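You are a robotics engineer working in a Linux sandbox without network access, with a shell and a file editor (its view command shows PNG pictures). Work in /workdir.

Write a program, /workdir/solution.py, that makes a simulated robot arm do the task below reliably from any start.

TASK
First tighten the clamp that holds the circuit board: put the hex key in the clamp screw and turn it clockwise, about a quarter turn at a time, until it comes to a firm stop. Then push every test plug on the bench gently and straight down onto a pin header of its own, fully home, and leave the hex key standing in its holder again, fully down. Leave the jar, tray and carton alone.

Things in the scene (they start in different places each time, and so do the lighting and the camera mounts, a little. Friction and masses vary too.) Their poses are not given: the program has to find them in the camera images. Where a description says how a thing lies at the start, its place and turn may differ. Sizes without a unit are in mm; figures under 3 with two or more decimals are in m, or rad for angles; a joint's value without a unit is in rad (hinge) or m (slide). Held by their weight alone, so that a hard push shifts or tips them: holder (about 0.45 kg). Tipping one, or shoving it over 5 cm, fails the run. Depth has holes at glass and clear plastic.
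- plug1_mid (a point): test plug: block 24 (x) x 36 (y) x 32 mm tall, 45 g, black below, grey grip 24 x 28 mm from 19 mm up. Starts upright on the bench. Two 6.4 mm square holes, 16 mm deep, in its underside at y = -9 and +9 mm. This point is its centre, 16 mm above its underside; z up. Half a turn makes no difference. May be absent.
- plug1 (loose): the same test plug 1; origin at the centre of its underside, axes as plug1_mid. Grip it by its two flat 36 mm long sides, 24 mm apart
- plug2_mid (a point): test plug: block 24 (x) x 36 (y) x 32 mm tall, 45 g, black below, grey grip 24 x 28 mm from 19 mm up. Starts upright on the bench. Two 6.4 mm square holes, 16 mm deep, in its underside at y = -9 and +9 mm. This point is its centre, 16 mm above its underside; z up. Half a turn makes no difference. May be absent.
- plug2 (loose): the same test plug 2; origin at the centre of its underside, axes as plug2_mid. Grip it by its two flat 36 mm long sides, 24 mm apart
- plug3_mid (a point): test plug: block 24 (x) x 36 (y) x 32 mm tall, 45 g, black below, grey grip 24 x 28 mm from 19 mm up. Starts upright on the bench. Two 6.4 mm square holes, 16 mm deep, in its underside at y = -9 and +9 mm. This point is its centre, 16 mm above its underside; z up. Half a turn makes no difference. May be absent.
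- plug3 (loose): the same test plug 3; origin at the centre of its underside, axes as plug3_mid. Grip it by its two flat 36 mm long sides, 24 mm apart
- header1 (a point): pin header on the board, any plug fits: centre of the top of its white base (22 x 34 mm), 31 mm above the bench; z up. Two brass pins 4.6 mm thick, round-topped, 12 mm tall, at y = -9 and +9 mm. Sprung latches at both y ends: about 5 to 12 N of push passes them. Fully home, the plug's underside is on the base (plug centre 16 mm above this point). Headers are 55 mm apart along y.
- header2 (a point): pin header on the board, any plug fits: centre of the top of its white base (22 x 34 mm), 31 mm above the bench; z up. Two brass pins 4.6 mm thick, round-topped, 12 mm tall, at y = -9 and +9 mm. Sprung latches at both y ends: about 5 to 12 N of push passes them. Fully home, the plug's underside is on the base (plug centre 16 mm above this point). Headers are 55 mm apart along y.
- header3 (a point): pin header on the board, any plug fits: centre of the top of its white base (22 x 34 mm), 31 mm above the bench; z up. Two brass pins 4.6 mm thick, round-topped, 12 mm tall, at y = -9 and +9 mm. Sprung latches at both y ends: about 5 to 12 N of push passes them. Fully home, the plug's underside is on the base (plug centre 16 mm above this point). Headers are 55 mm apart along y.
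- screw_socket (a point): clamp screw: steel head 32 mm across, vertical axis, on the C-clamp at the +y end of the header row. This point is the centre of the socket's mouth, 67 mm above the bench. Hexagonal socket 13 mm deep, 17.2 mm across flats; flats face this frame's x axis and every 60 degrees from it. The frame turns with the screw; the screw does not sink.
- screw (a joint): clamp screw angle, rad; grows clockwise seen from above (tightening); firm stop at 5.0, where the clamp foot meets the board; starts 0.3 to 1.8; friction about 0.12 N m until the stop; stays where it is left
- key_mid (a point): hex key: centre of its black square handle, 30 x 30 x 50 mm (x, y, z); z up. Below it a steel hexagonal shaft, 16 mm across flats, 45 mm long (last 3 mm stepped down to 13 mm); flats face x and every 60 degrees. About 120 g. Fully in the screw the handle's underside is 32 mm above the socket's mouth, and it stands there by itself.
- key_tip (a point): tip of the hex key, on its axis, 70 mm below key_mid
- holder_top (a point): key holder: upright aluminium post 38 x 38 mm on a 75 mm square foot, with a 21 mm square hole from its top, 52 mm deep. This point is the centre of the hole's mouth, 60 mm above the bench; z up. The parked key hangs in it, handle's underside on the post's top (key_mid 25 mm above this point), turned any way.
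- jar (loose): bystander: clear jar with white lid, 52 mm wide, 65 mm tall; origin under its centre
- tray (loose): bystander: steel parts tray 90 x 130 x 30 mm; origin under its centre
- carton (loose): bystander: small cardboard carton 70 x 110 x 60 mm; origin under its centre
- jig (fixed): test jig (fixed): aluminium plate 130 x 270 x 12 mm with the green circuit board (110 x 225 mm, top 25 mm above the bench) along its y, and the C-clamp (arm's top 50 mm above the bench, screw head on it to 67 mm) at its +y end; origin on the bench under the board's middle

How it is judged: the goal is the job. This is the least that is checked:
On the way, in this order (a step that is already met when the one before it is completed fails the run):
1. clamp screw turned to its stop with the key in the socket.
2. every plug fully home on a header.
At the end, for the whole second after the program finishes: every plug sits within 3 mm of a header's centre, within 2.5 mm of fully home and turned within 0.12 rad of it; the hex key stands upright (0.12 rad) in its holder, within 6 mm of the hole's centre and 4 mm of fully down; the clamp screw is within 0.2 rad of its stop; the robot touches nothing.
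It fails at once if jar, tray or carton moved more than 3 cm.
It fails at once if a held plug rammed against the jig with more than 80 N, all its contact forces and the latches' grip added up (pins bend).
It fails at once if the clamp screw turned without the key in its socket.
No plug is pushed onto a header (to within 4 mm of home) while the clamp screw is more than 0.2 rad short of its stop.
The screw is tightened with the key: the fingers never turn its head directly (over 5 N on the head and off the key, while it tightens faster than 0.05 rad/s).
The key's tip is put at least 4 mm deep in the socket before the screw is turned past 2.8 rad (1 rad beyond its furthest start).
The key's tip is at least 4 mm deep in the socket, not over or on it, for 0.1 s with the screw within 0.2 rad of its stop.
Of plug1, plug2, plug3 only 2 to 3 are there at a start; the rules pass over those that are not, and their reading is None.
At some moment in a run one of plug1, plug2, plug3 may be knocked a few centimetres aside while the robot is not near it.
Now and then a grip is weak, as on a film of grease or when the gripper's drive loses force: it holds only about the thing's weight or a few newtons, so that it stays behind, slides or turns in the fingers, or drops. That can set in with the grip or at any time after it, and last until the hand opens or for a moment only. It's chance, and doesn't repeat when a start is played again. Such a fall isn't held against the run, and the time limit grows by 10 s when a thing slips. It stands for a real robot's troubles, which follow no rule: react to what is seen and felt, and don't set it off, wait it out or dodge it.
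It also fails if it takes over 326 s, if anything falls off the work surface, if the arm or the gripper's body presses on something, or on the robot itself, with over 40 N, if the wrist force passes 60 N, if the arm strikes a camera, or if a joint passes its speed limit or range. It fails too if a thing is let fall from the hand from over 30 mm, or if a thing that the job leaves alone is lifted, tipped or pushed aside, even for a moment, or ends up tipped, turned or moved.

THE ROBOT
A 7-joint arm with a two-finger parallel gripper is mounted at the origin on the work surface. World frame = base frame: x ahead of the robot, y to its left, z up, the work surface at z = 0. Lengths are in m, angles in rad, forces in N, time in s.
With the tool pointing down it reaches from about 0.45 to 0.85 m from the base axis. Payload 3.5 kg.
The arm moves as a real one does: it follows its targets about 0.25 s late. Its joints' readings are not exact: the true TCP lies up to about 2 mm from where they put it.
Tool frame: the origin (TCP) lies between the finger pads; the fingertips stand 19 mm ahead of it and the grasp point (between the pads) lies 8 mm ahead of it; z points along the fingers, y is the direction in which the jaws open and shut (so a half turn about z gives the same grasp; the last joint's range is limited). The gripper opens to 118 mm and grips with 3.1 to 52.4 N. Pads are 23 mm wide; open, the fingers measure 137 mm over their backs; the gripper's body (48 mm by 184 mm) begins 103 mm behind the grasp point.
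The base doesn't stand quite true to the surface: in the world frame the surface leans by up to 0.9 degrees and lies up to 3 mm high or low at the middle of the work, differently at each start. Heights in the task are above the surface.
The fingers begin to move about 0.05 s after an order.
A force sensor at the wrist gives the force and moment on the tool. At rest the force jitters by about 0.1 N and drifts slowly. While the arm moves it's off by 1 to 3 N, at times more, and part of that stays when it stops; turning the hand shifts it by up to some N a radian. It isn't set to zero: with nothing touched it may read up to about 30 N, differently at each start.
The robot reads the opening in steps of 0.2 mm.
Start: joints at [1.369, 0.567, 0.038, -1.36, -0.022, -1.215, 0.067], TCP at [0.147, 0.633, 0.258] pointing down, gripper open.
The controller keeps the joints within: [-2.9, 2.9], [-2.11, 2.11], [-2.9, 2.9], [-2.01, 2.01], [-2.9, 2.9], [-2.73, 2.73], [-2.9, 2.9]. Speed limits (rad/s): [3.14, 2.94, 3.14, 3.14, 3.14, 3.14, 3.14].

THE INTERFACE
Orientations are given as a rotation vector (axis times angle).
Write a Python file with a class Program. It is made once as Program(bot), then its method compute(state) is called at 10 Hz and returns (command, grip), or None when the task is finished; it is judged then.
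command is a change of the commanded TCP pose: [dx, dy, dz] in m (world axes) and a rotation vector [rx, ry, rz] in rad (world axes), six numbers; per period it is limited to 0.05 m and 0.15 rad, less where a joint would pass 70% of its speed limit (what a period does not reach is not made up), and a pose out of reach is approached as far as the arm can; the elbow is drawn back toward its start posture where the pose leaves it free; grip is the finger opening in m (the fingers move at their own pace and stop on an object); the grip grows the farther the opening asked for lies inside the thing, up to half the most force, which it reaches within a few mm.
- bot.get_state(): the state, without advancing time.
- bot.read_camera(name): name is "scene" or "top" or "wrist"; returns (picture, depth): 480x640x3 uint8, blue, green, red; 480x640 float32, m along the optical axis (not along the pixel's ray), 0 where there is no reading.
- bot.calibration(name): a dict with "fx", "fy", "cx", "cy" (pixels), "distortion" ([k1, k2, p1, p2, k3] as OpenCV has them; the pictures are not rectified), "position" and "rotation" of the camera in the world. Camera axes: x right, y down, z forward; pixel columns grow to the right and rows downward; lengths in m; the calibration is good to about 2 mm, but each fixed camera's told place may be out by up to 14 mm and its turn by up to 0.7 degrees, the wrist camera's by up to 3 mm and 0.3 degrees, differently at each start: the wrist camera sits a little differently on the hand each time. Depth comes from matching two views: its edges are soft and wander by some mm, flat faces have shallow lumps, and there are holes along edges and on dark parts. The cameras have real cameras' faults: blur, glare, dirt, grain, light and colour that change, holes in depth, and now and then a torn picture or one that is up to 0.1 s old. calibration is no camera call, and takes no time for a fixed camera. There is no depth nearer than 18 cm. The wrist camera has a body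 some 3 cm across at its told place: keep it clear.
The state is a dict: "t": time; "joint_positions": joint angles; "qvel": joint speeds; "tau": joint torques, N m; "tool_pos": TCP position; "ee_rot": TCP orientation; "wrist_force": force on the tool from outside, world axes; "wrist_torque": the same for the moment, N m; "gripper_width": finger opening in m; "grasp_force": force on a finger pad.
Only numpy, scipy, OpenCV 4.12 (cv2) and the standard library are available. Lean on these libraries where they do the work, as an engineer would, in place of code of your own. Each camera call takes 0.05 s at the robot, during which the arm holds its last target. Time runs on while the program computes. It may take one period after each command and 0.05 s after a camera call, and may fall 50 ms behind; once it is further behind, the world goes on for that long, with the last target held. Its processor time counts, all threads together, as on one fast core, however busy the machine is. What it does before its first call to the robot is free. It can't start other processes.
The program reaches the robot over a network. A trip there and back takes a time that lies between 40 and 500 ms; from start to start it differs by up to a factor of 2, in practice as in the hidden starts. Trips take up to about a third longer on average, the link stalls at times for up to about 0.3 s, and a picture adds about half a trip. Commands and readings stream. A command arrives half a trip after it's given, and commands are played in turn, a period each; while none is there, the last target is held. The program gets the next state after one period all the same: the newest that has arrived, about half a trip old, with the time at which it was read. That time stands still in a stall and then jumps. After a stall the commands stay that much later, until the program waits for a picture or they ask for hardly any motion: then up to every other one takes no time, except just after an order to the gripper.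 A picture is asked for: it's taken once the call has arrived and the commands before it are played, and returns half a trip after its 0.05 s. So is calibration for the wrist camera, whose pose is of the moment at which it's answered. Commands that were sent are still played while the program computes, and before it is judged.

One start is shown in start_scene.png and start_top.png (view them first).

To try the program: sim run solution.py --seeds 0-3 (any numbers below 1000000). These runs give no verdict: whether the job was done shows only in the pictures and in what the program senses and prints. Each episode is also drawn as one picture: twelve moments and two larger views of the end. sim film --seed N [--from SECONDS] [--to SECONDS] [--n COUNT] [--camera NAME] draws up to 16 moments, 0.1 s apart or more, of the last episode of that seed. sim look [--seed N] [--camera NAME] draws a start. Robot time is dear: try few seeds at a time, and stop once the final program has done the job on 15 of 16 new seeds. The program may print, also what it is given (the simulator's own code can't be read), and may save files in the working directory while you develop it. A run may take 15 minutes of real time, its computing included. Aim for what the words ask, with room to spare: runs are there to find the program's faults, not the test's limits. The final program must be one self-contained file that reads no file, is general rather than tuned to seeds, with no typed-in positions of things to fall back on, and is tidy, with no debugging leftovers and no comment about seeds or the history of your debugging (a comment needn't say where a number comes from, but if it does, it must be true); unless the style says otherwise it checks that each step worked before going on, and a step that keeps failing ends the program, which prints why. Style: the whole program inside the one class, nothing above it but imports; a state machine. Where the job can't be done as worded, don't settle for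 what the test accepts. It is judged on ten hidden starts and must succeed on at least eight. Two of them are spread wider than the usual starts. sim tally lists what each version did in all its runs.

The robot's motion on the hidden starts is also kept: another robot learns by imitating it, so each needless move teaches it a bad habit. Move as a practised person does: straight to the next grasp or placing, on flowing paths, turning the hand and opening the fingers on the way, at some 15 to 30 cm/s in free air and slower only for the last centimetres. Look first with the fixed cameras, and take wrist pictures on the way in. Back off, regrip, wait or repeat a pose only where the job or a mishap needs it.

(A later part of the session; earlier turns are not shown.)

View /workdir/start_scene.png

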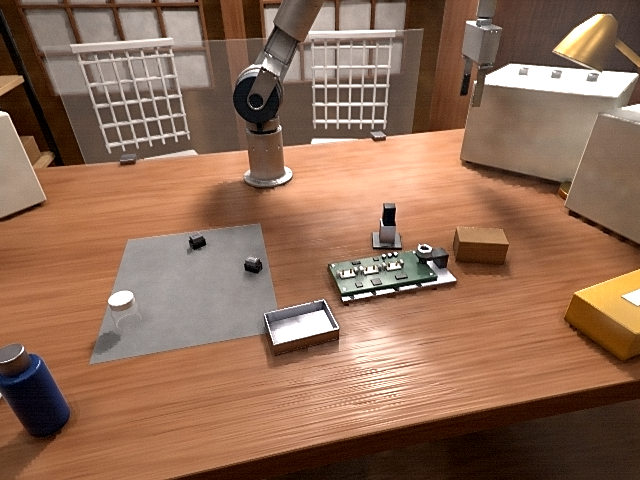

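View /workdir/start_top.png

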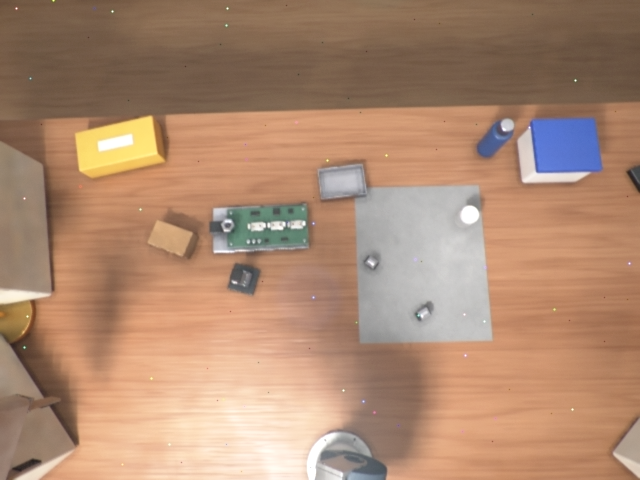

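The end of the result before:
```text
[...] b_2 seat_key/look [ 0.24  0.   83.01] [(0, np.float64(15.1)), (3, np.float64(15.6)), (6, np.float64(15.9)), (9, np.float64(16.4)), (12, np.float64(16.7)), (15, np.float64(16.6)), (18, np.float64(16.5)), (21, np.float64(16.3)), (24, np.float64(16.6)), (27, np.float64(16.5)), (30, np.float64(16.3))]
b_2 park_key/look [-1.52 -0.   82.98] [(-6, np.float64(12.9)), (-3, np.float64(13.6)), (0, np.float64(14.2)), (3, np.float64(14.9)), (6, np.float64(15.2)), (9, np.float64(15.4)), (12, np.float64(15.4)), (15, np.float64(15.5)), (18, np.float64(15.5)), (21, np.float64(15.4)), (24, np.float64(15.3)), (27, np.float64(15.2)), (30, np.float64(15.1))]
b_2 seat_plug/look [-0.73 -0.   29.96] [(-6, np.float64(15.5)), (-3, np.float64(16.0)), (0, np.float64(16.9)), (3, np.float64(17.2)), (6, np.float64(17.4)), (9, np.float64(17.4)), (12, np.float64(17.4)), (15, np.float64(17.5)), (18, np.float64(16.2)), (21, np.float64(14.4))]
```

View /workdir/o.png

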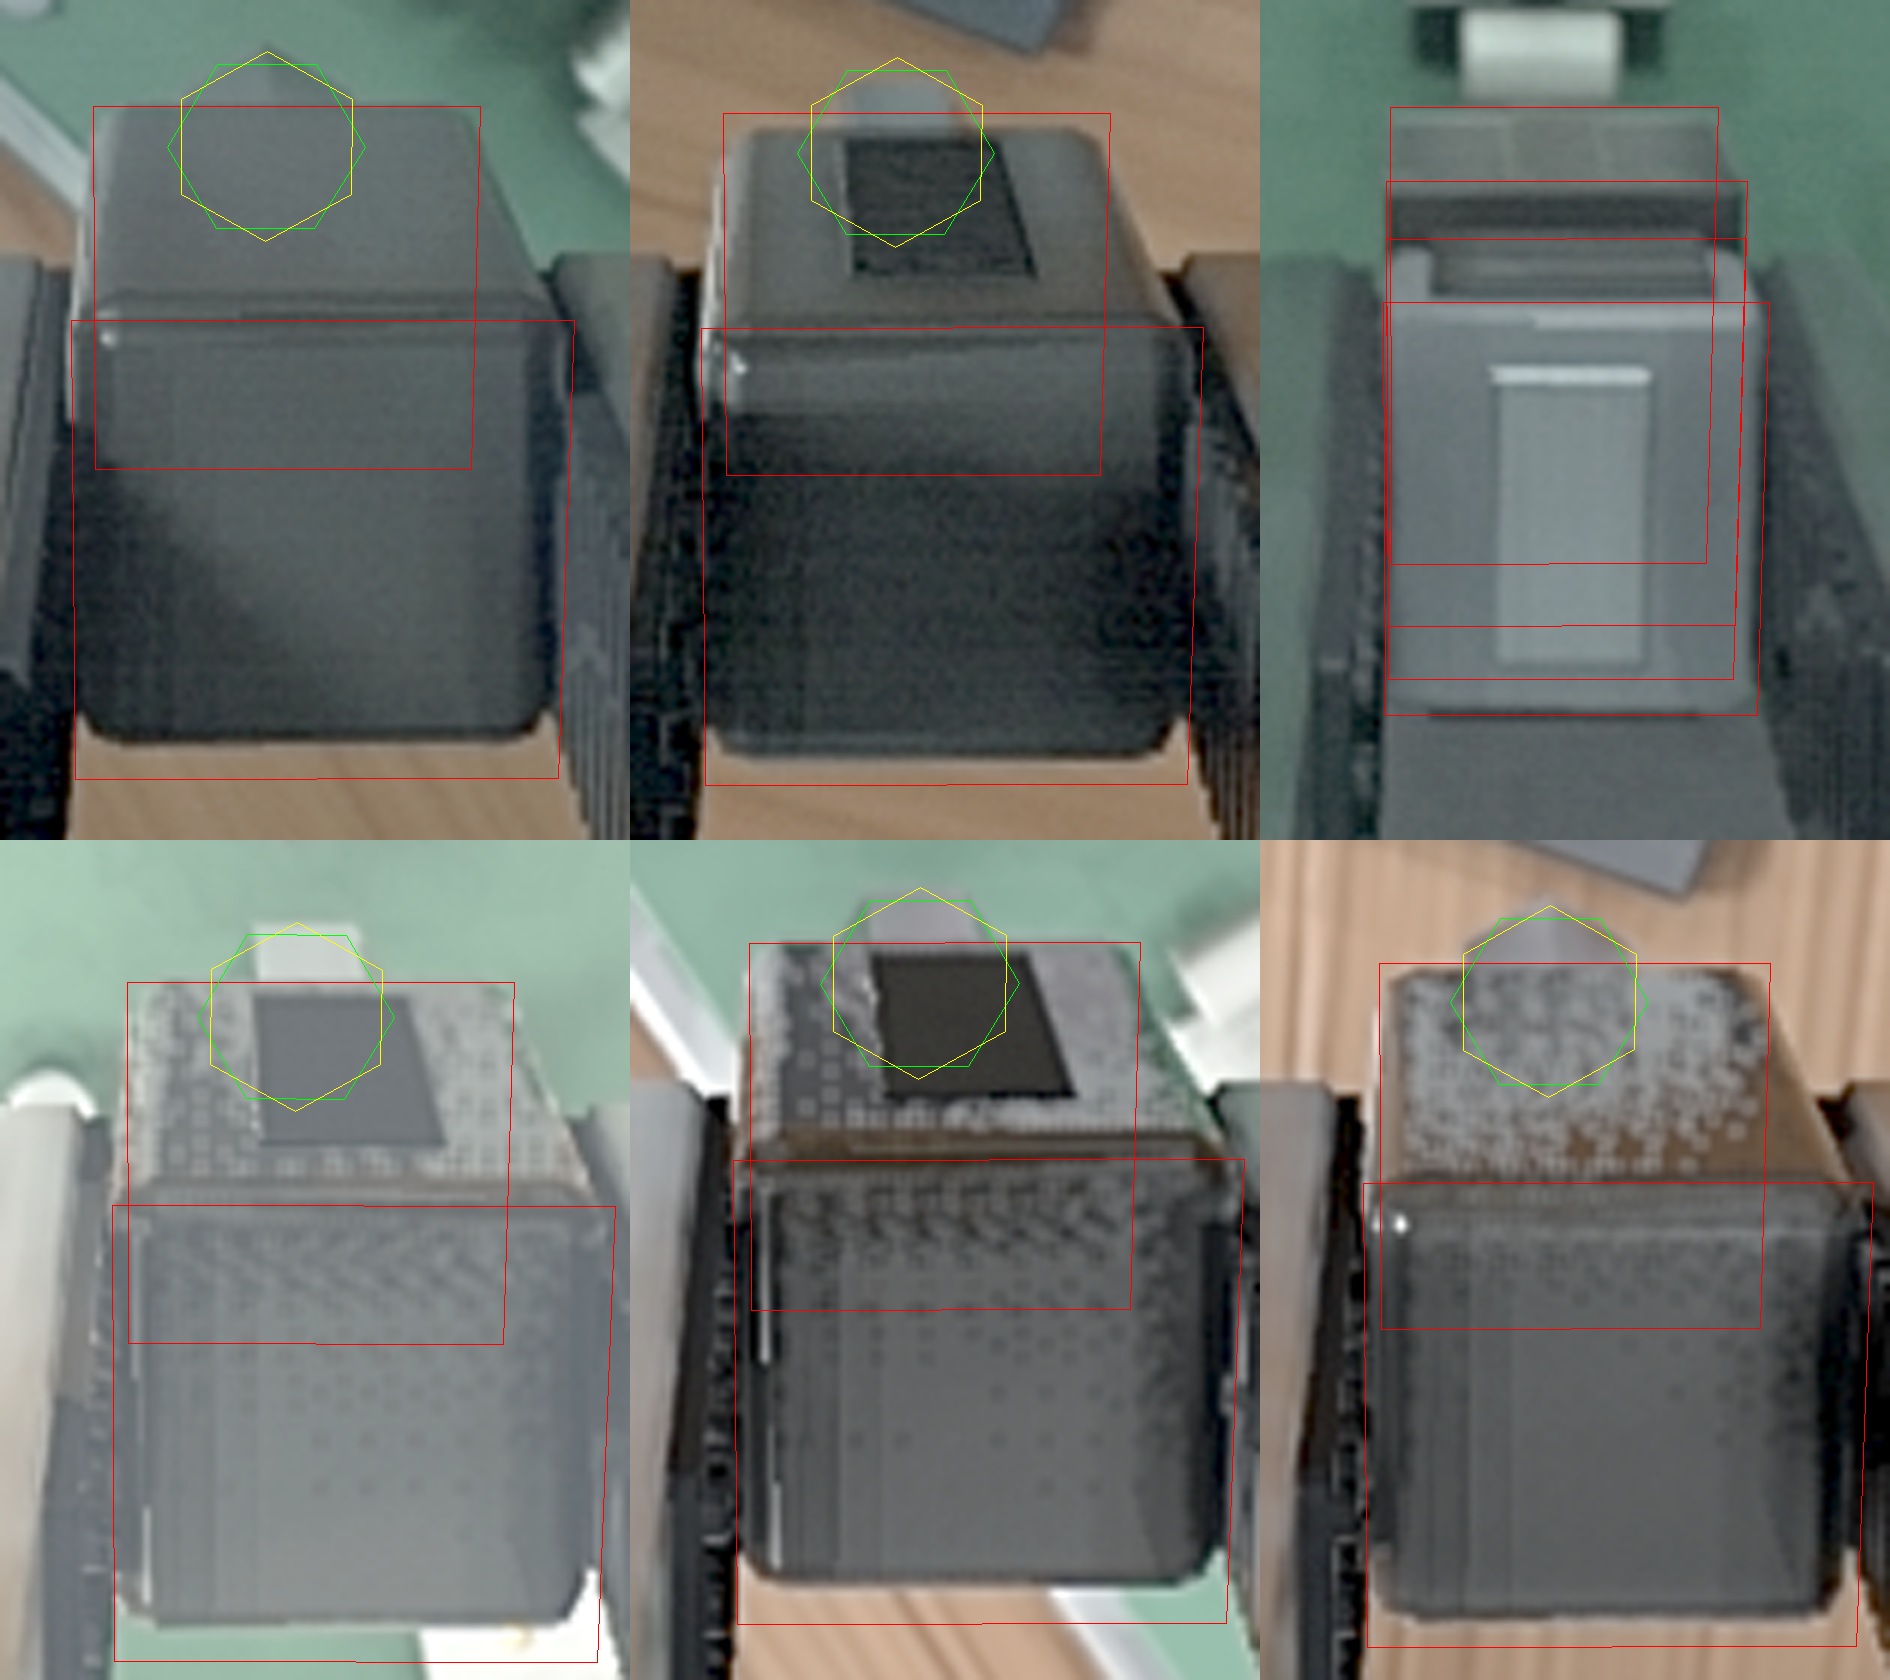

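```bash
cd /workdir; cat > ed.py <<'E'
import re
class Ed:
    def __init__(s): s.t=open('solution.py').read()
    def r(s,a,b,n=1):
        assert s.t.count(a)>=1,a
        assert n==0 or s.t.count(a)==n,(s.t.count(a),a)
        s.t=s.t.replace(a,b)
    def fn(s,name,new):
        m=re.search(r'(    @staticmethod\n)?    def '+name+r'\(.*?(?=\n    def |\n    @|\n    # ---|\Z)',s.t,re.S);assert m,name
        s.t=s.t[:m.start()]+(new.strip('\n')+'\n' if new else '')+s.t[m.end()+(0 if new else 1):]
    def w(s): open('solution.py','w').write(s.t)
E
python3 - <<'E'
from ed import Ed
e=Ed()
e.r('middle=70, grip=84,','rounding=4.5, face=(8, 30), middle=70, grip=84,')
e.r('middle=16, grip=30,','rounding=0.5, face=(3, 14), middle=16, grip=30,')
e.r('middle=self.HOLDER_TOP)','rounding=0.5, middle=self.HOLDER_TOP)')
e.fn('surface_distance','''
    @staticmethod
    def surface_distance(kind, points):
        """Signed distance of points from a stack of boxes with rounded edges."""
        distances = []
        for length, width, bottom, top in kind.boxes:
            beyond = np.abs(points - [0, 0, (bottom + top) / 2]) - [length / 2, width / 2, (top - bottom) / 2] + kind.rounding
            distances.append(np.linalg.norm(np.maximum(beyond, 0), axis=1) + np.minimum(beyond.max(axis=1), 0))
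        return np.min(distances, axis=0) - kind.rounding
''')
e.r('surface_distance(kind.boxes','surface_distance(kind');e.r('surface_distance(self.KEY.boxes','surface_distance(self.KEY');e.r('surface_distance(post.boxes','surface_distance(post')
e.r('        view.solid = (depth > 0) & (step < 6)\n','        view.solid = (depth > 0) & (step < 6)\n        view.beyond_fingers = view.solid & (depth > 205)\n')
e.r('view.points[::2, ::2][view.solid[::2, ::2] & (view.height[::2, ::2] > 5)]','view.points[view.beyond_fingers & (view.height > 5)]')
e.r('gaps[5] - 11) if len(gaps) > 5','gaps[20] - 11) if len(gaps) > 20')
e.r('view.points[view.solid].astype(float), view.height[view.solid]','view.points[view.beyond_fingers].astype(float), view.height[view.beyond_fingers]')
e.r(' & (points[:, 2] < view.hand[0][2] - 24)','')
e.r('self.look_for(self.KEY, self.key, 170, yaw)','self.look_for(self.KEY, self.key, self.key_top() + 62, yaw)')
e.r('things.append((self.key, 21, 150 if self.screw and np.linalg.norm(self.key - self.screw.xy) < 30 else 110))','things.append((self.key, 21, self.key_top()))')
e.r('''    def is_parked(''','''    def key_top(self):
        """How high the key may stand at the place where it was last known."""
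        return 150 if self.screw and np.linalg.norm(self.key - self.screw.xy) < 30 else 110

    def is_parked(''')
e.fn('measure_held','''
    def measure_held(self, view):
        """Corrects the held thing's pose in the hand by its face toward the camera. Returns whether it was seen."""
        held, kind = self.held, self.held.kind
        length, width, bottom, _ = kind.boxes[0]
        origin, attitude = self.held_frame(view)
        window = np.s_[180:340, 290:400]
        points = view.points[window][np.isfinite(view.depth[window]) & (view.height[window] > 47)]
        corner = np.array([length / 2, 0, bottom])
        local = attitude.inv().apply(points - origin) - corner
        local = local[np.all((local > [-4.5, 4 - width / 2, -26]) & (local < [14, width / 2 - 4, 32]), axis=1)]
        low = np.percentile(local[:, 2], 6) if len(local) else 0
        face = local[(local[:, 2] > low + kind.face[0]) & (local[:, 2] < low + kind.face[1])]
        if len(face) < 40:
            print('held not seen', len(local), len(face))
            return False
        level = face[:, 2].mean()
        terms = np.c_[np.ones(len(face)), face[:, 1], face[:, 2] - level]
        forward, skew, slope = least_squares(lambda c: terms @ c - face[:, 0], np.zeros(3), loss="soft_l1", f_scale=0.3).x
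        turn = Rotation.from_euler("y", np.arctan(slope) if abs(slope) > 0.07 else 0.0)
        rim = np.array([(-0.03 * kind.rounding, y + dy, 0.75 * kind.rounding) for y in (-9, -3, 3) for dy in (0, 6)])
        rim[:, 0] += skew * rim[:, 1]

        def corner_after(slide):
            return corner + [forward - np.tan(turn.as_rotvec()[1]) * (level + slide), 0, -slide]

        def outline(x):
            return self.project(view, origin + attitude.apply(corner_after(x[0]) + turn.apply(rim))).reshape(-1, 2, 2)

        slide = self.fit_edges(view, outline, np.arange(-4, 4.1, 0.5)[:, None] - low, [4]).x[0]
        print('held', len(face), held.offset, np.array([forward, skew, slope, -low, slide]))
        slide = slide if abs(slide) > 3.2 or turn.magnitude() else 0.0
        held.offset = held.offset + held.turn.apply(corner_after(slide) - turn.apply(corner))
        held.turn = held.turn * turn
        held.slid += slide
        held.slant = np.arccos(np.clip(-held.turn.apply([0, 0, 1])[2], -1, 1))
        return True
''')
e.r('steps = np.arange(-0.8, 0.81, 0.2)\n            fits.append(self.fit_edges(view, outline, list(product(steps, steps)), [0.4, 0.3]))','starts = list(product(np.arange(-1.2, 1.21, 0.2), (-0.4, -0.2, 0, 0.2, 0.4)))\n            fits.append(self.fit_edges(view, outline, starts, [0.5, 0.3]))')
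e.r('''for rise in ((7, 1) if index == 0 else (1,))]
            yield from self.glide(over, [110, 40][-len(over):])
            yield from self.line_up(1.2)
            yield from self.press(mouth - 1.5, 5)
            yield from self.line_up(0.45)
            yield from self.press(mouth - 10, 6)
            depth = mouth - self.lower_end()[2]
            if depth > 7:
                return self.turn_screw
            yield from self.glide([self.hand_for(xy, mouth + 1, yaw - twist)], 40)
            yield from self.settle()
            if depth < 1.5:''','''for rise in ((10, 3.5) if index == 0 else (2,))]
            yield from self.glide(over, [110, 35][-len(over):])
            yield from self.line_up(1.5)
            force = yield from self.press(mouth - 1, 5)
            if force < 5:
                yield from self.line_up(0.45)
                force = yield from self.press(mouth - 8.5, 6)
            depth = mouth - self.lower_end()[2]
            print('feel', index, force, depth, self.lag()[0])
            if depth > 7:
                self.screw.xy = xy
                return self.turn_screw
            yield from self.glide([self.hand_for(xy, mouth + 2, yaw - twist)], 40)
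            yield from self.settle()
            if depth < 1.2:''')
e.fn('turn_screw','''
    def turn_screw(self):
        """One clockwise quarter turn, or less if the screw comes to its stop.

        The stop shows as a rise in torque (or a fall, if the key rides over the socket's corners),
        and is confirmed by the angle of the screw's head.
        """
        self.attempt("turn the screw to its stop", 10)
        start, tip = self.pose[3], self.screw.floor + self.SOCKET_TOP - 9.5
        running = np.median(self.friction) if self.friction else 0.14
        loads, swept, speed, alert = [], 0.0, 0.0, self.LEAST_TURN - 0.3 - self.turned
        for _ in range(150):
            done = start - self.hand_yaw()
            if self.state["gripper_width"] * 1000 > self.held.width + 4 or self.state["grasp_force"] < 10:
                self.turned += max(0, done - 0.5)
                raise self.Slipped
            loads.append(self.state["wrist_torque"][2] - self.idle_torque(self.hand_yaw()))
            excess = np.array(loads[-2:]) - running
            if done > 0.5 and alert > done:
                self.friction.append(loads[-1])
            felt = done > alert and (excess.min() > 0.065 or (done > 0.5 and excess.max() < -0.075))
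            finished = done > self.QUARTER - 0.05
            if felt or (finished and self.turned + done > self.MOST_TURN + 0.5):
                print('felt', self.turned, done, self.free_turn, running, np.array(loads[::-2][::-1]))
                view = yield from self.look()
                if abs(self.short_of_stop(view)) < 0.12:
                    self.tight = True
                    yield from self.glide([self.pose + [0, 0, 0, 0.15, 0, 0]])
                    return self.park_key
                alert = swept + 0.12
            if finished:
                break
            speed = min(speed + 0.04, 0.1, max(0.025, (self.free_turn - self.turned - swept) / 3))
            swept = min(swept + speed, self.QUARTER)
            yield self.command(self.hand_for(self.screw.xy, tip, start - swept))
        print('stroke', self.held.width, self.turned, done, self.free_turn, running, np.array(loads[::2]))
        self.turned += swept - 0.1
        return self.regrip_key
''')
e.fn('regrip_key','''
    def regrip_key(self):
        """Lets the key stand in the socket and swings the hand back a quarter turn."""
        trailing = 0.07 + max(0, self.held.width - 30) / 21
        self.held = None
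        self.opening = self.KEY.opening
        yield from self.hold(1)
        yaw = self.nearest(self.pose[3] + trailing, self.QUARTER, self.heading(self.pose) + 0.9)
        key = SimpleNamespace(kind=self.KEY, origin=np.r_[self.screw.xy, self.screw.floor + self.SOCKET_TOP - 13], attitude=Rotation.from_euler("z", yaw))
        self.key = self.screw.xy
        idle = []
        for command in self.glide([self.over(self.key, key.origin[2] + self.KEY.grip, yaw)]):
            yield command
            if self.state["grasp_force"] < 0.5 and self.state["gripper_width"] * 1000 > 45:
                idle.append((self.hand_yaw(), self.state["wrist_torque"][2]))
        yield from self.settle(1.5)
        yield from self.hold(2)
        yield from self.line_up(1.2)
        if not (yield from self.close(key, 30, slack=6)):
            return self.fetch_key
        idle = np.array(idle).reshape(-1, 2)
        if len(idle) > 5 and np.ptp(idle[:, 0]) > 0.5:
            self.idle_torque = np.poly1d(np.polyfit(*idle.T, 1))
        return self.turn_screw
''')
e.r('def close(self, thing, width):','def close(self, thing, width, slack=3):');e.r('gap < width + 3\n','gap < width + slack\n')
e.r('[grasp.pose - clear * approach, grasp.pose], [200, 110])','[grasp.pose - clear * approach, grasp.pose - 8 * approach, grasp.pose], [200, 130, 45])')
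e.r('        yield from self.settle(4)\n        sound','        yield from self.settle(3)\n        sound')
e.r('rest, heights, extra = self.state["wrist_force"][2], [], 0.0\n        force = 0.0','rest = min(self.state["wrist_force"][2], self.idle_force + 1.5)\n        heights, extra, force = [], 0.0, 0.0')
e.r('''            view = self.picture("wrist")
            if self.holder is None:''','''            view = self.picture("wrist")
            self.idle_force = self.state["wrist_force"][2]
            if self.holder is None:''')
e.r("for rise in ((10, 2) if index == 0 else (3,))]","for rise in ((12, 4) if index == 0 else (4,))]")
e.r("[self.hand_for(xy, mouth + 3, yaw)], 40","[self.hand_for(xy, mouth + 4, yaw)], 40")
e.r("[self.hand_for(xy, home + 4, yaw)], 25 if askew else 60","[self.hand_for(xy, home + rise, yaw) for rise in (12, 4.5)], [25 if askew else 70, 25]")
e.r("for rise in (21, 14.5)], [110, 40])","for rise in (22, 15.5)], [110, 35])")
e.r("and abs(gap) < 2.5 else","and abs(gap) < 3.5 else")
e.w()
E
cat > t1.py <<'E'
from off import *
import sys
for tag in sys.argv[1:]:
  L,V,_=load(tag)
  for x in V[2:]:
    P,v=view(x);w=x['where'];print(tag,w)
    if 'fetch_key' in w: k=P.find_loose(v,P.KEY,P.key,90);print(k.origin)
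    if 'seat_' in w or 'park' in w: P.measure_held(v)
    if 'seat_key' in w: P.measure_shaft(v);break
E
python3 t1.py b_1 b_0 b_2;python3 mkdev.py c; time sim run dev.py --seeds 1-4; python3 pk.py c_0 c_1 c_2 c_3
```

```text
b_1 fetch_key/look_for/look
loose key 3144 0.9777777777777777 0.15633996839739692 0.0 15.201652681878471 [  5.23 -19.6 ]
[477.73 352.9   15.2 ]
b_1 seat_key/look
held 748 [ 0.64 -0.   84.49] [ 1.23 -0.01 -0.02 -3.95 -0.09]
shaft [(array([-0.81,  0.07]), np.float64(0.8), np.float32(1.28)), (array([-0.69, -0.11]), np.float64(1.0), np.float32(1.63))]
b_0 fetch_key/look_for/look
loose key 3088 0.9819004524886877 0.1494474708932275 0.0 15.36782655255055 [-14.74  -2.3 ]
[455.26 320.2   16.1 ]
b_0 seat_key/look
held 752 [-1.16 -0.   83.06] [ 0.84 -0.   -0.02 -3.   -0.89]
shaft [(array([ 0.15, -0.33]), np.float64(0.8), np.float32(2.47)), (array([-0.08, -0.24]), np.float64(0.3333333333333333), np.float32(1.79))]
b_2 fetch_key/look_for/look
loose key 2996 0.982 0.15075659088145954 0.0 14.884701739905083 [-4.02 10.57]
[473.48 255.57  11.32]
b_2 seat_key/look
held 517 [ 0.24  0.   83.01] [ 1.36  0.01 -0.   -3.64 -3.02]
shaft [(array([-0.65,  0.54]), np.float64(0.6), np.float32(1.5)), (array([-0.8 ,  0.28]), np.float64(0.5), np.float32(1.33))]
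seed 1: ran (77.68 s, 0.73 s of it while the program computed)
  peaks (forces smoothed over 0.04 s; joint_speed as a share of its limit): {'wrist_N': 24.63, 'joint_speed': 0.34}
  printed:
    LOG /workdir/d/c_1.pkl
    mount [ 0.33  1.33  0.56 -2.53  0.85  0.53] 0.8181818181818182
    == 0.8 fetch_key
    loose key 3042 0.9839080459770115 0.15997541324081957 0.0 15.123252878675968 [  3.63 -19.96]
    foot 0.4515424966812134 [0. 0.] [  3.63 -19.96]
    grasp key [476.13 352.54 107.65   1.52  -0.     0.  ] True True 54 0.0 15.123252878675968
    == 5.4 seat_key
    drift [-0.92 -0.25 -0.48]
    drift [-0.1  -0.02 -0.02]
    held 740 [ 0.52  0.   84.17] [ 1.01 -0.01 -0.03 -4.63 -0.07]
    screw 0.7582890391349792 [ 6.6 -2.4]
    refine 18 [ 0.04 -0.1   0.  ] 0.8888888888888888
    shaft [(array([-0.87,  0.13]), 0.8, 1.56), (array([-0.65,  0.01]), 1.0, 1.94)]
    feel 0 -0.002947470860949153 7.991739923516974 [0.15 0.23 0.51]
    == 13.7 turn_screw
    stroke 29.835 0.0 1.5305173808842052 3.9905586571871545 0.14 [-0.06 -0.07 -0.06 -0.05  0.06  0.06  0.06  0.07  0.09  0.1   0.09]
    == 15.8 regrip_key
    == 18.9 turn_screw
    stroke 31.785 1.4707963267948965 1.5306919337033893 3.9905586571871545 0.07646036419362358 [0.03 0.04 0.04 0.16 0.15 0.16 0.13 0.15 0.13 0.14 0.14]
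    == 21.1 regrip_key
    == 24.4 turn_screw
    stroke 32.955 2.941592653589793 1.5324620434350646 3.9905586571871545 0.10136725172965497 [0.04 0.05 0.06 0.13 0.16 0.15 0.15 0.12 0.12 0.13 0.11 0.11 0.11 0.11 0.12 0.12 0.12 0.12 0.11 0.12]
    == 28.2 regrip_key
    == 31.6 turn_screw
    felt 4.412388980384689 0.30018921449761804 3.9905586571871545 0.10136725172965497 [0.05 0.06 0.06 0.05 0.05 0.04 0.08 0.15 0.2 ]
    short of stop 0.2992018759250641 0.0
    == 34.3 park_key
    held 596 [-0.31  0.   84.09] [ 1.01 -0.26  0.   -7.18 -0.8 ]
    holder 0.6698043346405029 [-1.8  1.2]
    parked 6.594972803999855 0.22831852624109317
    == 43.7 fetch_plug
    loose plug 2505 0.9545454545454546 0.19396939607396937 0.0 -0.10143136014667853 [-2.7  1.9]
    grasp plug [ 619.2  -124.79   37.33   -0.37    0.      0.  ] True True 40 0.0 -0.10143136014667853
    == 49.5 seat_plug
    drift [0.72 0.39 0.79]
    drift [-0.08  0.02 -0.13]
    held 282 [ 0.7  0.  28.1] [-0.3  -0.04 -0.01 -3.18  0.03]
    header 0.7557862997055054 [-0.6 -0.6]
    refine 10 [-0.32  0.21 -0.01] 0.6
    == 54.2 push_plug
    plug 21.171434112356057 -0.7870956417762187
    == 58.7 fetch_plug
    loose plug 2630 0.958997722095672 0.1877493082795437 0.0 -0.19724497081148407 [-3.08  2.92]
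    grasp plug [ 482.36 -338.56   36.41    1.44    0.      0.  ] True True 40 0.0 -0.19724497081148407
    == 63.3 seat_plug
    drift [-0.13 -0.35  0.03]
    held 308 [ 0.17 -0.   30.12] [-0.53  0.01 -0.03 -2.19  4.41]
    header 0.7605571746826172 [-1.2  0.6]
    refine 10 [ 0.52 -0.84 -0.01] 1.0
    == 67.0 push_plug
    plug 1.9414039971940527 -3.683497280926616
    == 72.5 fetch_plug
    loose plug 2644 0.963718820861678 0.1896771505975678 0.0 31.403142857521907 [-0.77  0.38]
    == 74.3 inspect
    loose plug 2638 0.9613636363636363 0.19503137921259403 0.0 30.917500069102108 [-0.53 -0.25]
    inspect 1 (30.917500069102108, array([-0.53, -0.25]), 0.0)
    loose plug 2389 0.9665271966527197 0.18641505954761764 0.0 31.323245170287954 [1.79 0.31]
    inspect 0 (31.323245170287954, array([1.79, 0.31]), 0.0)
    key at the end 0.6070575714111328
    Done: clamp tight, key parked, all plugs home.
seed 2: ran (72.46 s, 0.82 s of it while the program computed)
  peaks (forces smoothed over 0.04 s; joint_speed as a share of its limit): {'wrist_N': 30.6, 'joint_speed': 0.34}
  printed:
    LOG /workdir/d/c_3.pkl
    mount [ 1.28 -0.68 -0.53  1.22  1.46 -1.07] 1.0
    == 0.8 fetch_key
    loose key 3036 0.9861751152073732 0.13468274996560423 0.0 15.352769015031956 [-9.22 -3.94]
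    foot 0.4625670313835144 [0.8 0. ] [-9.22 -3.94]
    grasp key [455.78 321.06  96.45   1.08  -0.     0.  ] True True 54 0.0 15.352769015031956
    == 5.3 seat_key
    drift [ 0.13 -0.13 -0.05]
    held 784 [-1.01  0.   84.26] [ 0.26  0.01 -0.01 -3.25  0.83]
    screw 0.7627723813056946 [-1.2 -3.6]
    refine 18 [ 0.11 -0.2   0.03] 0.8333333333333334
    shaft [(array([-0.66,  0.07]), 0.6, 1.35), (array([-0.,  0.]), 1.0, 1.45)]
    feel 0 0.301718860688597 7.903847527570285 [0.21 0.23 0.6 ]
    == 13.1 turn_screw
    stroke 29.835 0.0 1.5282741385309797 3.3535176737421266 0.14 [0.02 0.02 0.   0.04 0.17 0.19 0.19 0.2  0.22 0.22 0.21]
    == 15.2 regrip_key
    == 18.4 turn_screw
    stroke 31.59 1.4707963267948965 1.5399032018541499 3.3535176737421266 0.20570932133959152 [-0.01  0.01  0.01  0.03  0.14  0.13  0.15  0.14  0.14  0.15  0.14  0.13]
    == 20.7 regrip_key
    == 24.6 turn_screw
    felt 2.941592653589793 1.1904938538100829 3.3535176737421266 0.18713448055371065 [ 0.01 -0.    0.01  0.03  0.13  0.13  0.13  0.13  0.13  0.13  0.12  0.11  0.13  0.13  0.12  0.12  0.12  0.2   0.24  0.23  0.16  0.13  0.11]
    short of stop 0.3040080964565277 -0.06981317007977328
    == 30.4 park_key
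    held 718 [-0.23  0.   84.01] [-0.18 -0.12 -0.02 -5.52  1.03]
    holder 0.7111297249794006 [-4.8  0. ]
    parked 6.334800494281848 0.08046995706698468
    == 40.2 fetch_plug
    loose plug 2373 0.9536842105263158 0.17973723554748897 0.0 -0.057014791406372556 [-2.75  0.84]
    grasp plug [ 367.42 -229.92   26.64   -0.9     0.05    0.09] True True 40 0.0 -0.057014791406372556
    == 46.6 seat_plug
    drift [ 0.1   0.44 -0.09]
    held 356 [ 1.95 -0.   30.27] [ 0.9  -0.01  0.01 -2.49  1.18]
    header 0.7533812522888184 [-4.8  1.8]
    refine 10 [0.2  0.33 0.  ] 0.6
    == 51.2 push_plug
    plug 20.270174167750973 -0.3236740049004858
    == 56.1 fetch_plug
    loose plug 2342 0.9637526652452025 0.16541465517022255 0.0 -0.10170959529616663 [-0.52  0.57]
    grasp plug [ 503.58 -338.02   26.04    0.67    0.      0.  ] True True 40 0.0 -0.10170959529616663
    == 60.6 seat_plug
    drift [-0.32  0.01  0.04]
    held 244 [-0.26 -0.   30.44] [-0.53  0.06  0.02 -1.53 -1.14]
    header 0.7530714273452759 [-0.6  0. ]
    refine 10 [ 0.15 -0.69  0.03] 0.7
    == 64.3 push_plug
    plug 21.229454004641376 -0.2997859392213371
    == 69.1 inspect
    loose plug 2456 0.9471544715447154 0.21041556938592235 0.0 31.360161313744747 [ 0.88 -0.89]
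    inspect 1 (31.360161313744747, array([ 0.88, -0.89]), 0.0)
    loose plug 2016 0.9554455445544554 0.19612525581568485 0.0 31.254348373765524 [ 1.35 -0.32]
    inspect 0 (31.254348373765524, array([ 1.35, -0.32]), 0.0)
    key at the end 0.5845242142677307
    Done: clamp tight, key parked, all plugs home.
seed 3: ran (69.16 s, 0.78 s of it while the program computed)
  peaks (forces smoothed over 0.04 s; joint_speed as a share of its limit): {'wrist_N': 26.02, 'joint_speed': 0.37}
  printed:
    LOG /workdir/d/c_0.pkl
    mount [-0.85 -0.49  1.18 -1.65  0.62  1.91] 1.0
    == 0.8 fetch_key
    loose key 3000 0.9836829836829837 0.16411053470516493 0.0 14.911861182814869 [-0.44  8.23]
    foot 0.4645785689353943 [ 0.  -0.8] [-0.44  8.23]
    grasp key [474.56 255.73  89.5    1.29  -0.     0.  ] True True 54 0.0 14.911861182814869
    == 5.8 seat_key
    drift [ 0.17 -0.16 -0.12]
    held 684 [-0.24  0.   84.26] [ 0.33 -0.01  0.01 -3.51  0.25]
    screw 0.7648588418960571 [ 1.8 -4.2]
    refine 18 [ 0.38 -0.13 -0.06] 0.5555555555555556
    shaft [(array([-0.66,  0.2 ]), 0.8, 1.49), (array([-0.43,  0.17]), 1.0, 1.69)]
    feel 0 0.21999378901705846 8.163307209433071 [0.12 0.25 0.34]
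    == 13.9 turn_screw
    stroke 29.835 0.0 1.5469205400330674 3.691003061004253 0.14 [-0.    0.   -0.    0.04  0.08  0.16  0.17  0.17  0.18  0.19  0.2   0.18]
    == 16.1 regrip_key
    == 19.3 turn_screw
    stroke 31.2 1.4707963267948965 1.5455527083574199 3.691003061004253 0.17872153984027325 [0.01 0.01 0.01 0.09 0.14 0.14 0.14 0.14 0.14 0.14 0.13 0.13]
    == 21.5 regrip_key
    == 24.8 turn_screw
    felt 2.941592653589793 1.3484403183487244 3.691003061004253 0.16427230631921513 [-0.01  0.02  0.    0.02  0.15  0.13  0.13  0.12  0.11  0.13  0.14  0.12  0.12  0.14  0.12  0.13  0.14  0.13  0.2   0.22  0.25]
    short of stop 0.2524667978286743 0.06981317007977328
    == 29.9 park_key
    held 586 [-0.25 -0.   84.  ] [ 1.45 -0.01  0.04 -3.7  -1.09]
    holder 0.6601076722145081 [-2.4  0. ]
    parked 6.279489233077204 0.09472689018468827
    == 39.4 fetch_plug
    loose plug 2288 0.9716157205240175 0.17732279560837413 0.0 -0.023688169952125193 [-3.12 -2.1 ]
    grasp plug [ 532.22 -109.85   19.53    1.99    0.      0.  ] True True 40 0.0 -0.023688169952125193
    == 44.6 seat_plug
    drift [ 0.01  0.16 -0.08]
    held 253 [-1.05 -0.   29.67] [-0.23  0.02  0.   -1.81  2.24]
    header 0.7371846437454224 [0.  1.2]
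    refine 10 [-0.11 -0.43 -0.01] 1.0
    == 47.6 push_plug
    plug 24.873411086836544 -0.44777241813311264
    == 52.7 fetch_plug
    loose plug 2356 0.9533898305084746 0.17787254922709653 0.0 -0.005633791496183704 [-5.35  6.88]
    grasp plug [459.99 -24.83  20.24   1.57   0.     0.01] True True 40 0.0 -0.005633791496183704
    == 56.7 seat_plug
    drift [0.73 0.01 1.22]
    drift [-0.15 -0.03 -0.06]
    held 245 [-0.23 -0.   30.27] [-0.04  0.01  0.01 -0.99 -0.37]
    header 0.7690580487251282 [-0.6  0. ]
    refine 10 [-0.11 -0.03 -0.01] 0.7
    == 60.5 push_plug
    plug 20.23592315907354 0.21994576846184444
    == 65.7 inspect
    loose plug 2369 0.9493670886075949 0.18706754326698657 0.0 30.817632552369588 [ 0.74 -0.65]
    inspect 1 (30.817632552369588, array([ 0.74, -0.65]), 0.0)
    loose plug 2091 0.9594272076372315 0.1866823490876622 0.0 30.66339842648231 [ 0.96 -0.04]
    inspect 0 (30.66339842648231, array([ 0.96, -0.04]), 0.0)
    key at the end 0.5522966980934143
    Done: clamp tight, key parked, all plugs home.
seed 4: ran (139.35 s, 1.32 s of it while the program computed)
  peaks (forces smoothed over 0.04 s; joint_speed as a share of its limit): {'wrist_N': 24.73, 'joint_speed': 0.34}
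  printed:
    LOG /workdir/d/c_2.pkl
    mount [-1.45 -0.44 -2.12 -2.05  0.88  3.6 ] 1.0
    == 0.8 fetch_key
    loose key 2963 0.9838056680161943 0.15148263435997555 0.0 14.213791975976914 [ 1.47 -5.96]
    foot 0.4454818069934845 [0. 0.] [ 1.47 -5.96]
    grasp key [381.47 406.54 109.98   1.32  -0.     0.  ] True True 54 0.0 14.213791975976914
    == 5.2 seat_key
    drift [ 0.29 -0.37 -0.  ]
    held 700 [-0.53  0.   84.82] [ 0.64 -0.01  0.01 -2.12  0.83]
    screw 0.758170485496521 [2.4 0. ]
    refine 18 [-0.43  0.06 -0.02] 0.6666666666666666
    shaft [(array([-0.35, -0.03]), 0.8, 1.81), (array([-0.12, -0.03]), 1.0, 2.18)]
    feel 0 7.838843327858843 3.9621667780827323 [0.32 0.21 1.86]
    feel 1 7.635694880830726 4.013974148469387 [ 0.51 -0.09  2.12]
    feel 2 8.149327010980418 3.8788305956044837 [0.25 0.24 1.93]
    feel 3 0.5677673491446762 7.857173559058509 [ 0.26 -0.17  1.39]
    == 35.1 turn_screw
    stroke 30.03 0.0 1.53001372570898 4.0008834282736405 0.14 [0.01 0.01 0.02 0.05 0.12 0.14 0.13 0.14 0.15 0.18 0.18]
    == 37.2 regrip_key
    == 40.6 turn_screw
    stroke 31.98 1.4707963267948965 1.525409833641054 4.0008834282736405 0.15915143783312946 [0.05 0.05 0.04 0.05 0.18 0.15 0.15 0.13 0.13 0.14 0.13 0.13]
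    == 42.8 regrip_key
    == 46.6 turn_screw
    stroke 34.31999999999999 2.941592653589793 1.5354035776889925 4.0008834282736405 0.14224400022515404 [0.05 0.04 0.05 0.05 0.15 0.15 0.14 0.13 0.12 0.13 0.12 0.12 0.13 0.11 0.14 0.12 0.12 0.13 0.13 0.13]
    == 50.5 regrip_key
    == 54.3 turn_screw
    felt 4.412388980384689 0.34847655204429073 4.0008834282736405 0.14224400022515404 [0.05 0.06 0.05 0.05 0.08 0.14 0.18 0.2  0.2  0.22]
    short of stop 0.28087735176086426 -0.034906585039886195
    == 57.5 park_key
    held 509 [-0.33  0.   84.74] [-0.31 -0.1  -0.   -4.4  -1.67]
    holder 0.6675682067871094 [-1.2 -2.4]
    parked 6.3565054260097655 0.03380349102601343
    == 69.4 fetch_plug
    loose plug 2671 0.9641255605381166 0.19159815639395636 0.0 -0.28490943101554755 [5.32 0.61]
    grasp plug [ 484.05 -228.33   38.96    1.44    0.      0.  ] True True 40 0.0 -0.28490943101554755
    == 75.4 seat_plug
    drift [-0.01  0.08  0.05]
    held 233 [-0.    0.   30.59] [ 0.47 -0.07  0.   -0.67 -0.37]
    header 0.7448397278785706 [ 1.8 -1.2]
    refine 10 [ 0.32 -0.01  0.02] 1.0
    == 79.3 push_plug
    plug 20.816523145937527 -0.11721815372304434
    == 86.8 fetch_plug
    loose plug 2490 0.9558232931726908 0.17647333232850282 0.0 -0.38656145442386247 [7.58 0.32]
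    grasp plug [ 553.12 -257.18   38.32   -0.31    0.      0.  ] True True 40 0.0 -0.38656145442386247
    == 91.6 seat_plug
    drift [-0.64 -0.07  0.03]
    held 261 [ 1.06  0.   28.16] [-0.33 -0.09 -0.   -1.3   0.06]
    header 0.7492637038230896 [-1.2  0. ]
    refine 10 [-0.18  0.05  0.02] 0.5
    == 95.3 push_plug
    plug 21.11137003080385 -0.7934377718727035
    == 102.5 fetch_plug
    loose plug 2594 0.953810623556582 0.1841041776149087 0.0 -0.15622879876524465 [6.99 0.68]
    grasp plug [ 476.32 -346.57   38.07    1.8     0.      0.  ] True True 40 0.0 -0.15622879876524465
    == 107.9 seat_plug
    drift [-0.04  0.19  0.01]
    held 239 [-2.23 -0.   29.91] [-1.23 -0.05  0.01 -0.41  4.77]
    header 0.7534121870994568 [0.6 0. ]
    refine 10 [ 0.16  0.29 -0.  ] 0.2
    == 111.7 push_plug
    plug 1.7590933451067765 -3.545303692395791
    == 121.2 fetch_plug
    loose plug 2661 0.9662162162162162 0.17142361099617867 0.0 31.64305407978954 [-0.65  0.21]
    == 122.7 inspect
    inspect 2 None
    == 124.0 fetch_plug
    loose plug 2608 0.9747126436781609 0.1699519943182575 0.0 30.760216261830237 [-1.24  0.4 ]
    == 125.6 inspect
    loose plug 2608 0.960919540229885 0.18489817075073547 0.0 30.618319240912562 [ 0.62 -1.04]
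    inspect 1 (30.618319240912562, array([ 0.62, -1.04]), 0.0)
    loose plug 2406 0.966804979253112 0.17928777798522566 0.0 31.54102111572053 [-0.8  -0.18]
    inspect 0 (31.54102111572053, array([-0.8 , -0.18]), 0.0)
    inspect 2 None
    == 127.0 fetch_plug
    loose plug 2558 0.9648711943793911 0.1729483112464893 0.0 30.745918617379544 [ 1.72 -0.32]
    == 128.6 inspect
    loose plug 2525 0.9572446555819477 0.19252842311027926 0.0 30.56637134141618 [ 0.59 -1.36]
    inspect 1 (30.56637134141618, array([ 0.59, -1.36]), 0.0)
    loose plug 2395 0.9498956158663883 0.192184061763548 0.0 31.57137695958979 [ 1.04 -0.94]
    inspect 0 (31.57137695958979, array([ 1.04, -0.94]), 0.0)
    inspect 2 None
    == 130.1 fetch_plug
    loose plug 2613 0.9701834862385321 0.16780989633662213 0.0 30.766967106012356 [-2.33  0.78]
    == 131.8 inspect
    loose plug 2533 0.9550827423167849 0.18548053392157682 0.0 30.682432718937598 [ 0.99 -1.05]
    inspect 1 (30.682432718937598, array([ 0.99, -1.05]), 0.0)
    loose plug 2381 0.960167714884696 0.19545259990707134 0.0 31.717524337024066 [ 1.05 -1.18]
    inspect 0 (31.717524337024066, array([ 1.05, -1.18]), 0.0)
    inspect 2 None
    == 133.2 fetch_plug
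    loose plug 2610 0.9747126436781609 0.17424082292945667 0.0 30.65158740607198 [0.77 0.15]
    == 134.8 inspect
    loose plug 2632 0.9476082004555809 0.20198168287777193 0.0 30.679622025103583 [-1.39 -0.35]
    inspect 1 (30.679622025103583, array([-1.39, -0.35]), 0.0)
    loose plug 2402 0.9688149688149689 0.18020588488156442 0.0 31.56592904709924 [ 0.32 -0.58]
    inspect 0 (31.56592904709924, array([ 0.32, -0.58]), 0.0)
    inspect 2 None
    == 136.2 fetch_plug
    loose plug 2648 0.9796380090497737 0.17524022822334465 0.0 30.833922841692235 [-0.52  0.02]
    Stopped: could not get everything in place in 5 tries
seed 1 drawn, picture: /workdir/pics/film_22_1.png
seed 2 drawn, picture: /workdir/pics/film_22_2.png
seed 3 drawn, picture: /workdir/pics/film_22_3.png
seed 4 drawn, picture: /workdir/pics/film_22_4.png
4 run
c_0 fetch_key@1:3N seat_key@6:4N turn_screw@14:7N w29.8 regrip_key@16:10N turn_screw@19:5N w31.2 regrip_key@22:8N turn_screw@25:14N w33.1 park_key@30:14N fetch_plug@39:3N seat_plug@45:2N push_plug@48:25N(t=52.4) fetch_plug@53:3N seat_plug@57:5N push_plug@60:26N(t=65.6) inspect@66:3N
c_1 fetch_key@1:4N seat_key@5:7N turn_screw@14:12N w29.8 regrip_key@16:12N turn_screw@19:4N w31.8 regrip_key@21:8N turn_screw@24:11N w33.0 regrip_key@28:10N turn_screw@32:2N w35.7 park_key@34:13N fetch_plug@44:3N seat_plug@50:3N push_plug@54:26N(t=58.6) fetch_plug@59:3N seat_plug@63:7N push_plug@67:6N fetch_plug@73:2N inspect@74:1N
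c_2 fetch_key@1:3N seat_key@5:13N turn_screw@35:10N w30.0 regrip_key@37:11N turn_screw@41:4N w32.0 regrip_key@43:8N turn_screw@47:10N w34.3 regrip_key@50:10N turn_screw@54:3N w32.0 park_key@57:20N fetch_plug@69:3N seat_plug@75:7N push_plug@79:29N(t=86.7) fetch_plug@87:2N seat_plug@92:3N push_plug@95:25N(t=102.5) fetch_plug@103:3N seat_plug@108:2N push_plug@112:7N fetch_plug@121:2N inspect@123:1N fetch_plug@124:2N inspect@126:2N fetch_plug@127:2N inspect@129:2N fetch_plug@130:2N inspect@132:3N fetch_plug@133:2N inspect@135:3N fetch_plug@136:3N
c_3 fetch_key@1:3N seat_key@5:9N turn_screw@13:12N w29.8 regrip_key@15:12N turn_screw@18:5N w31.6 regrip_key@21:9N turn_screw@25:13N w32.4 park_key@30:13N fetch_plug@40:3N seat_plug@47:6N push_plug@51:22N(t=56.0) fetch_plug@56:3N seat_plug@61:32N(t=60.9) push_plug@64:27N(t=69.0) inspect@69:2N

real	2m50.932s
user	0m0.027s
sys	0m0.012s
```

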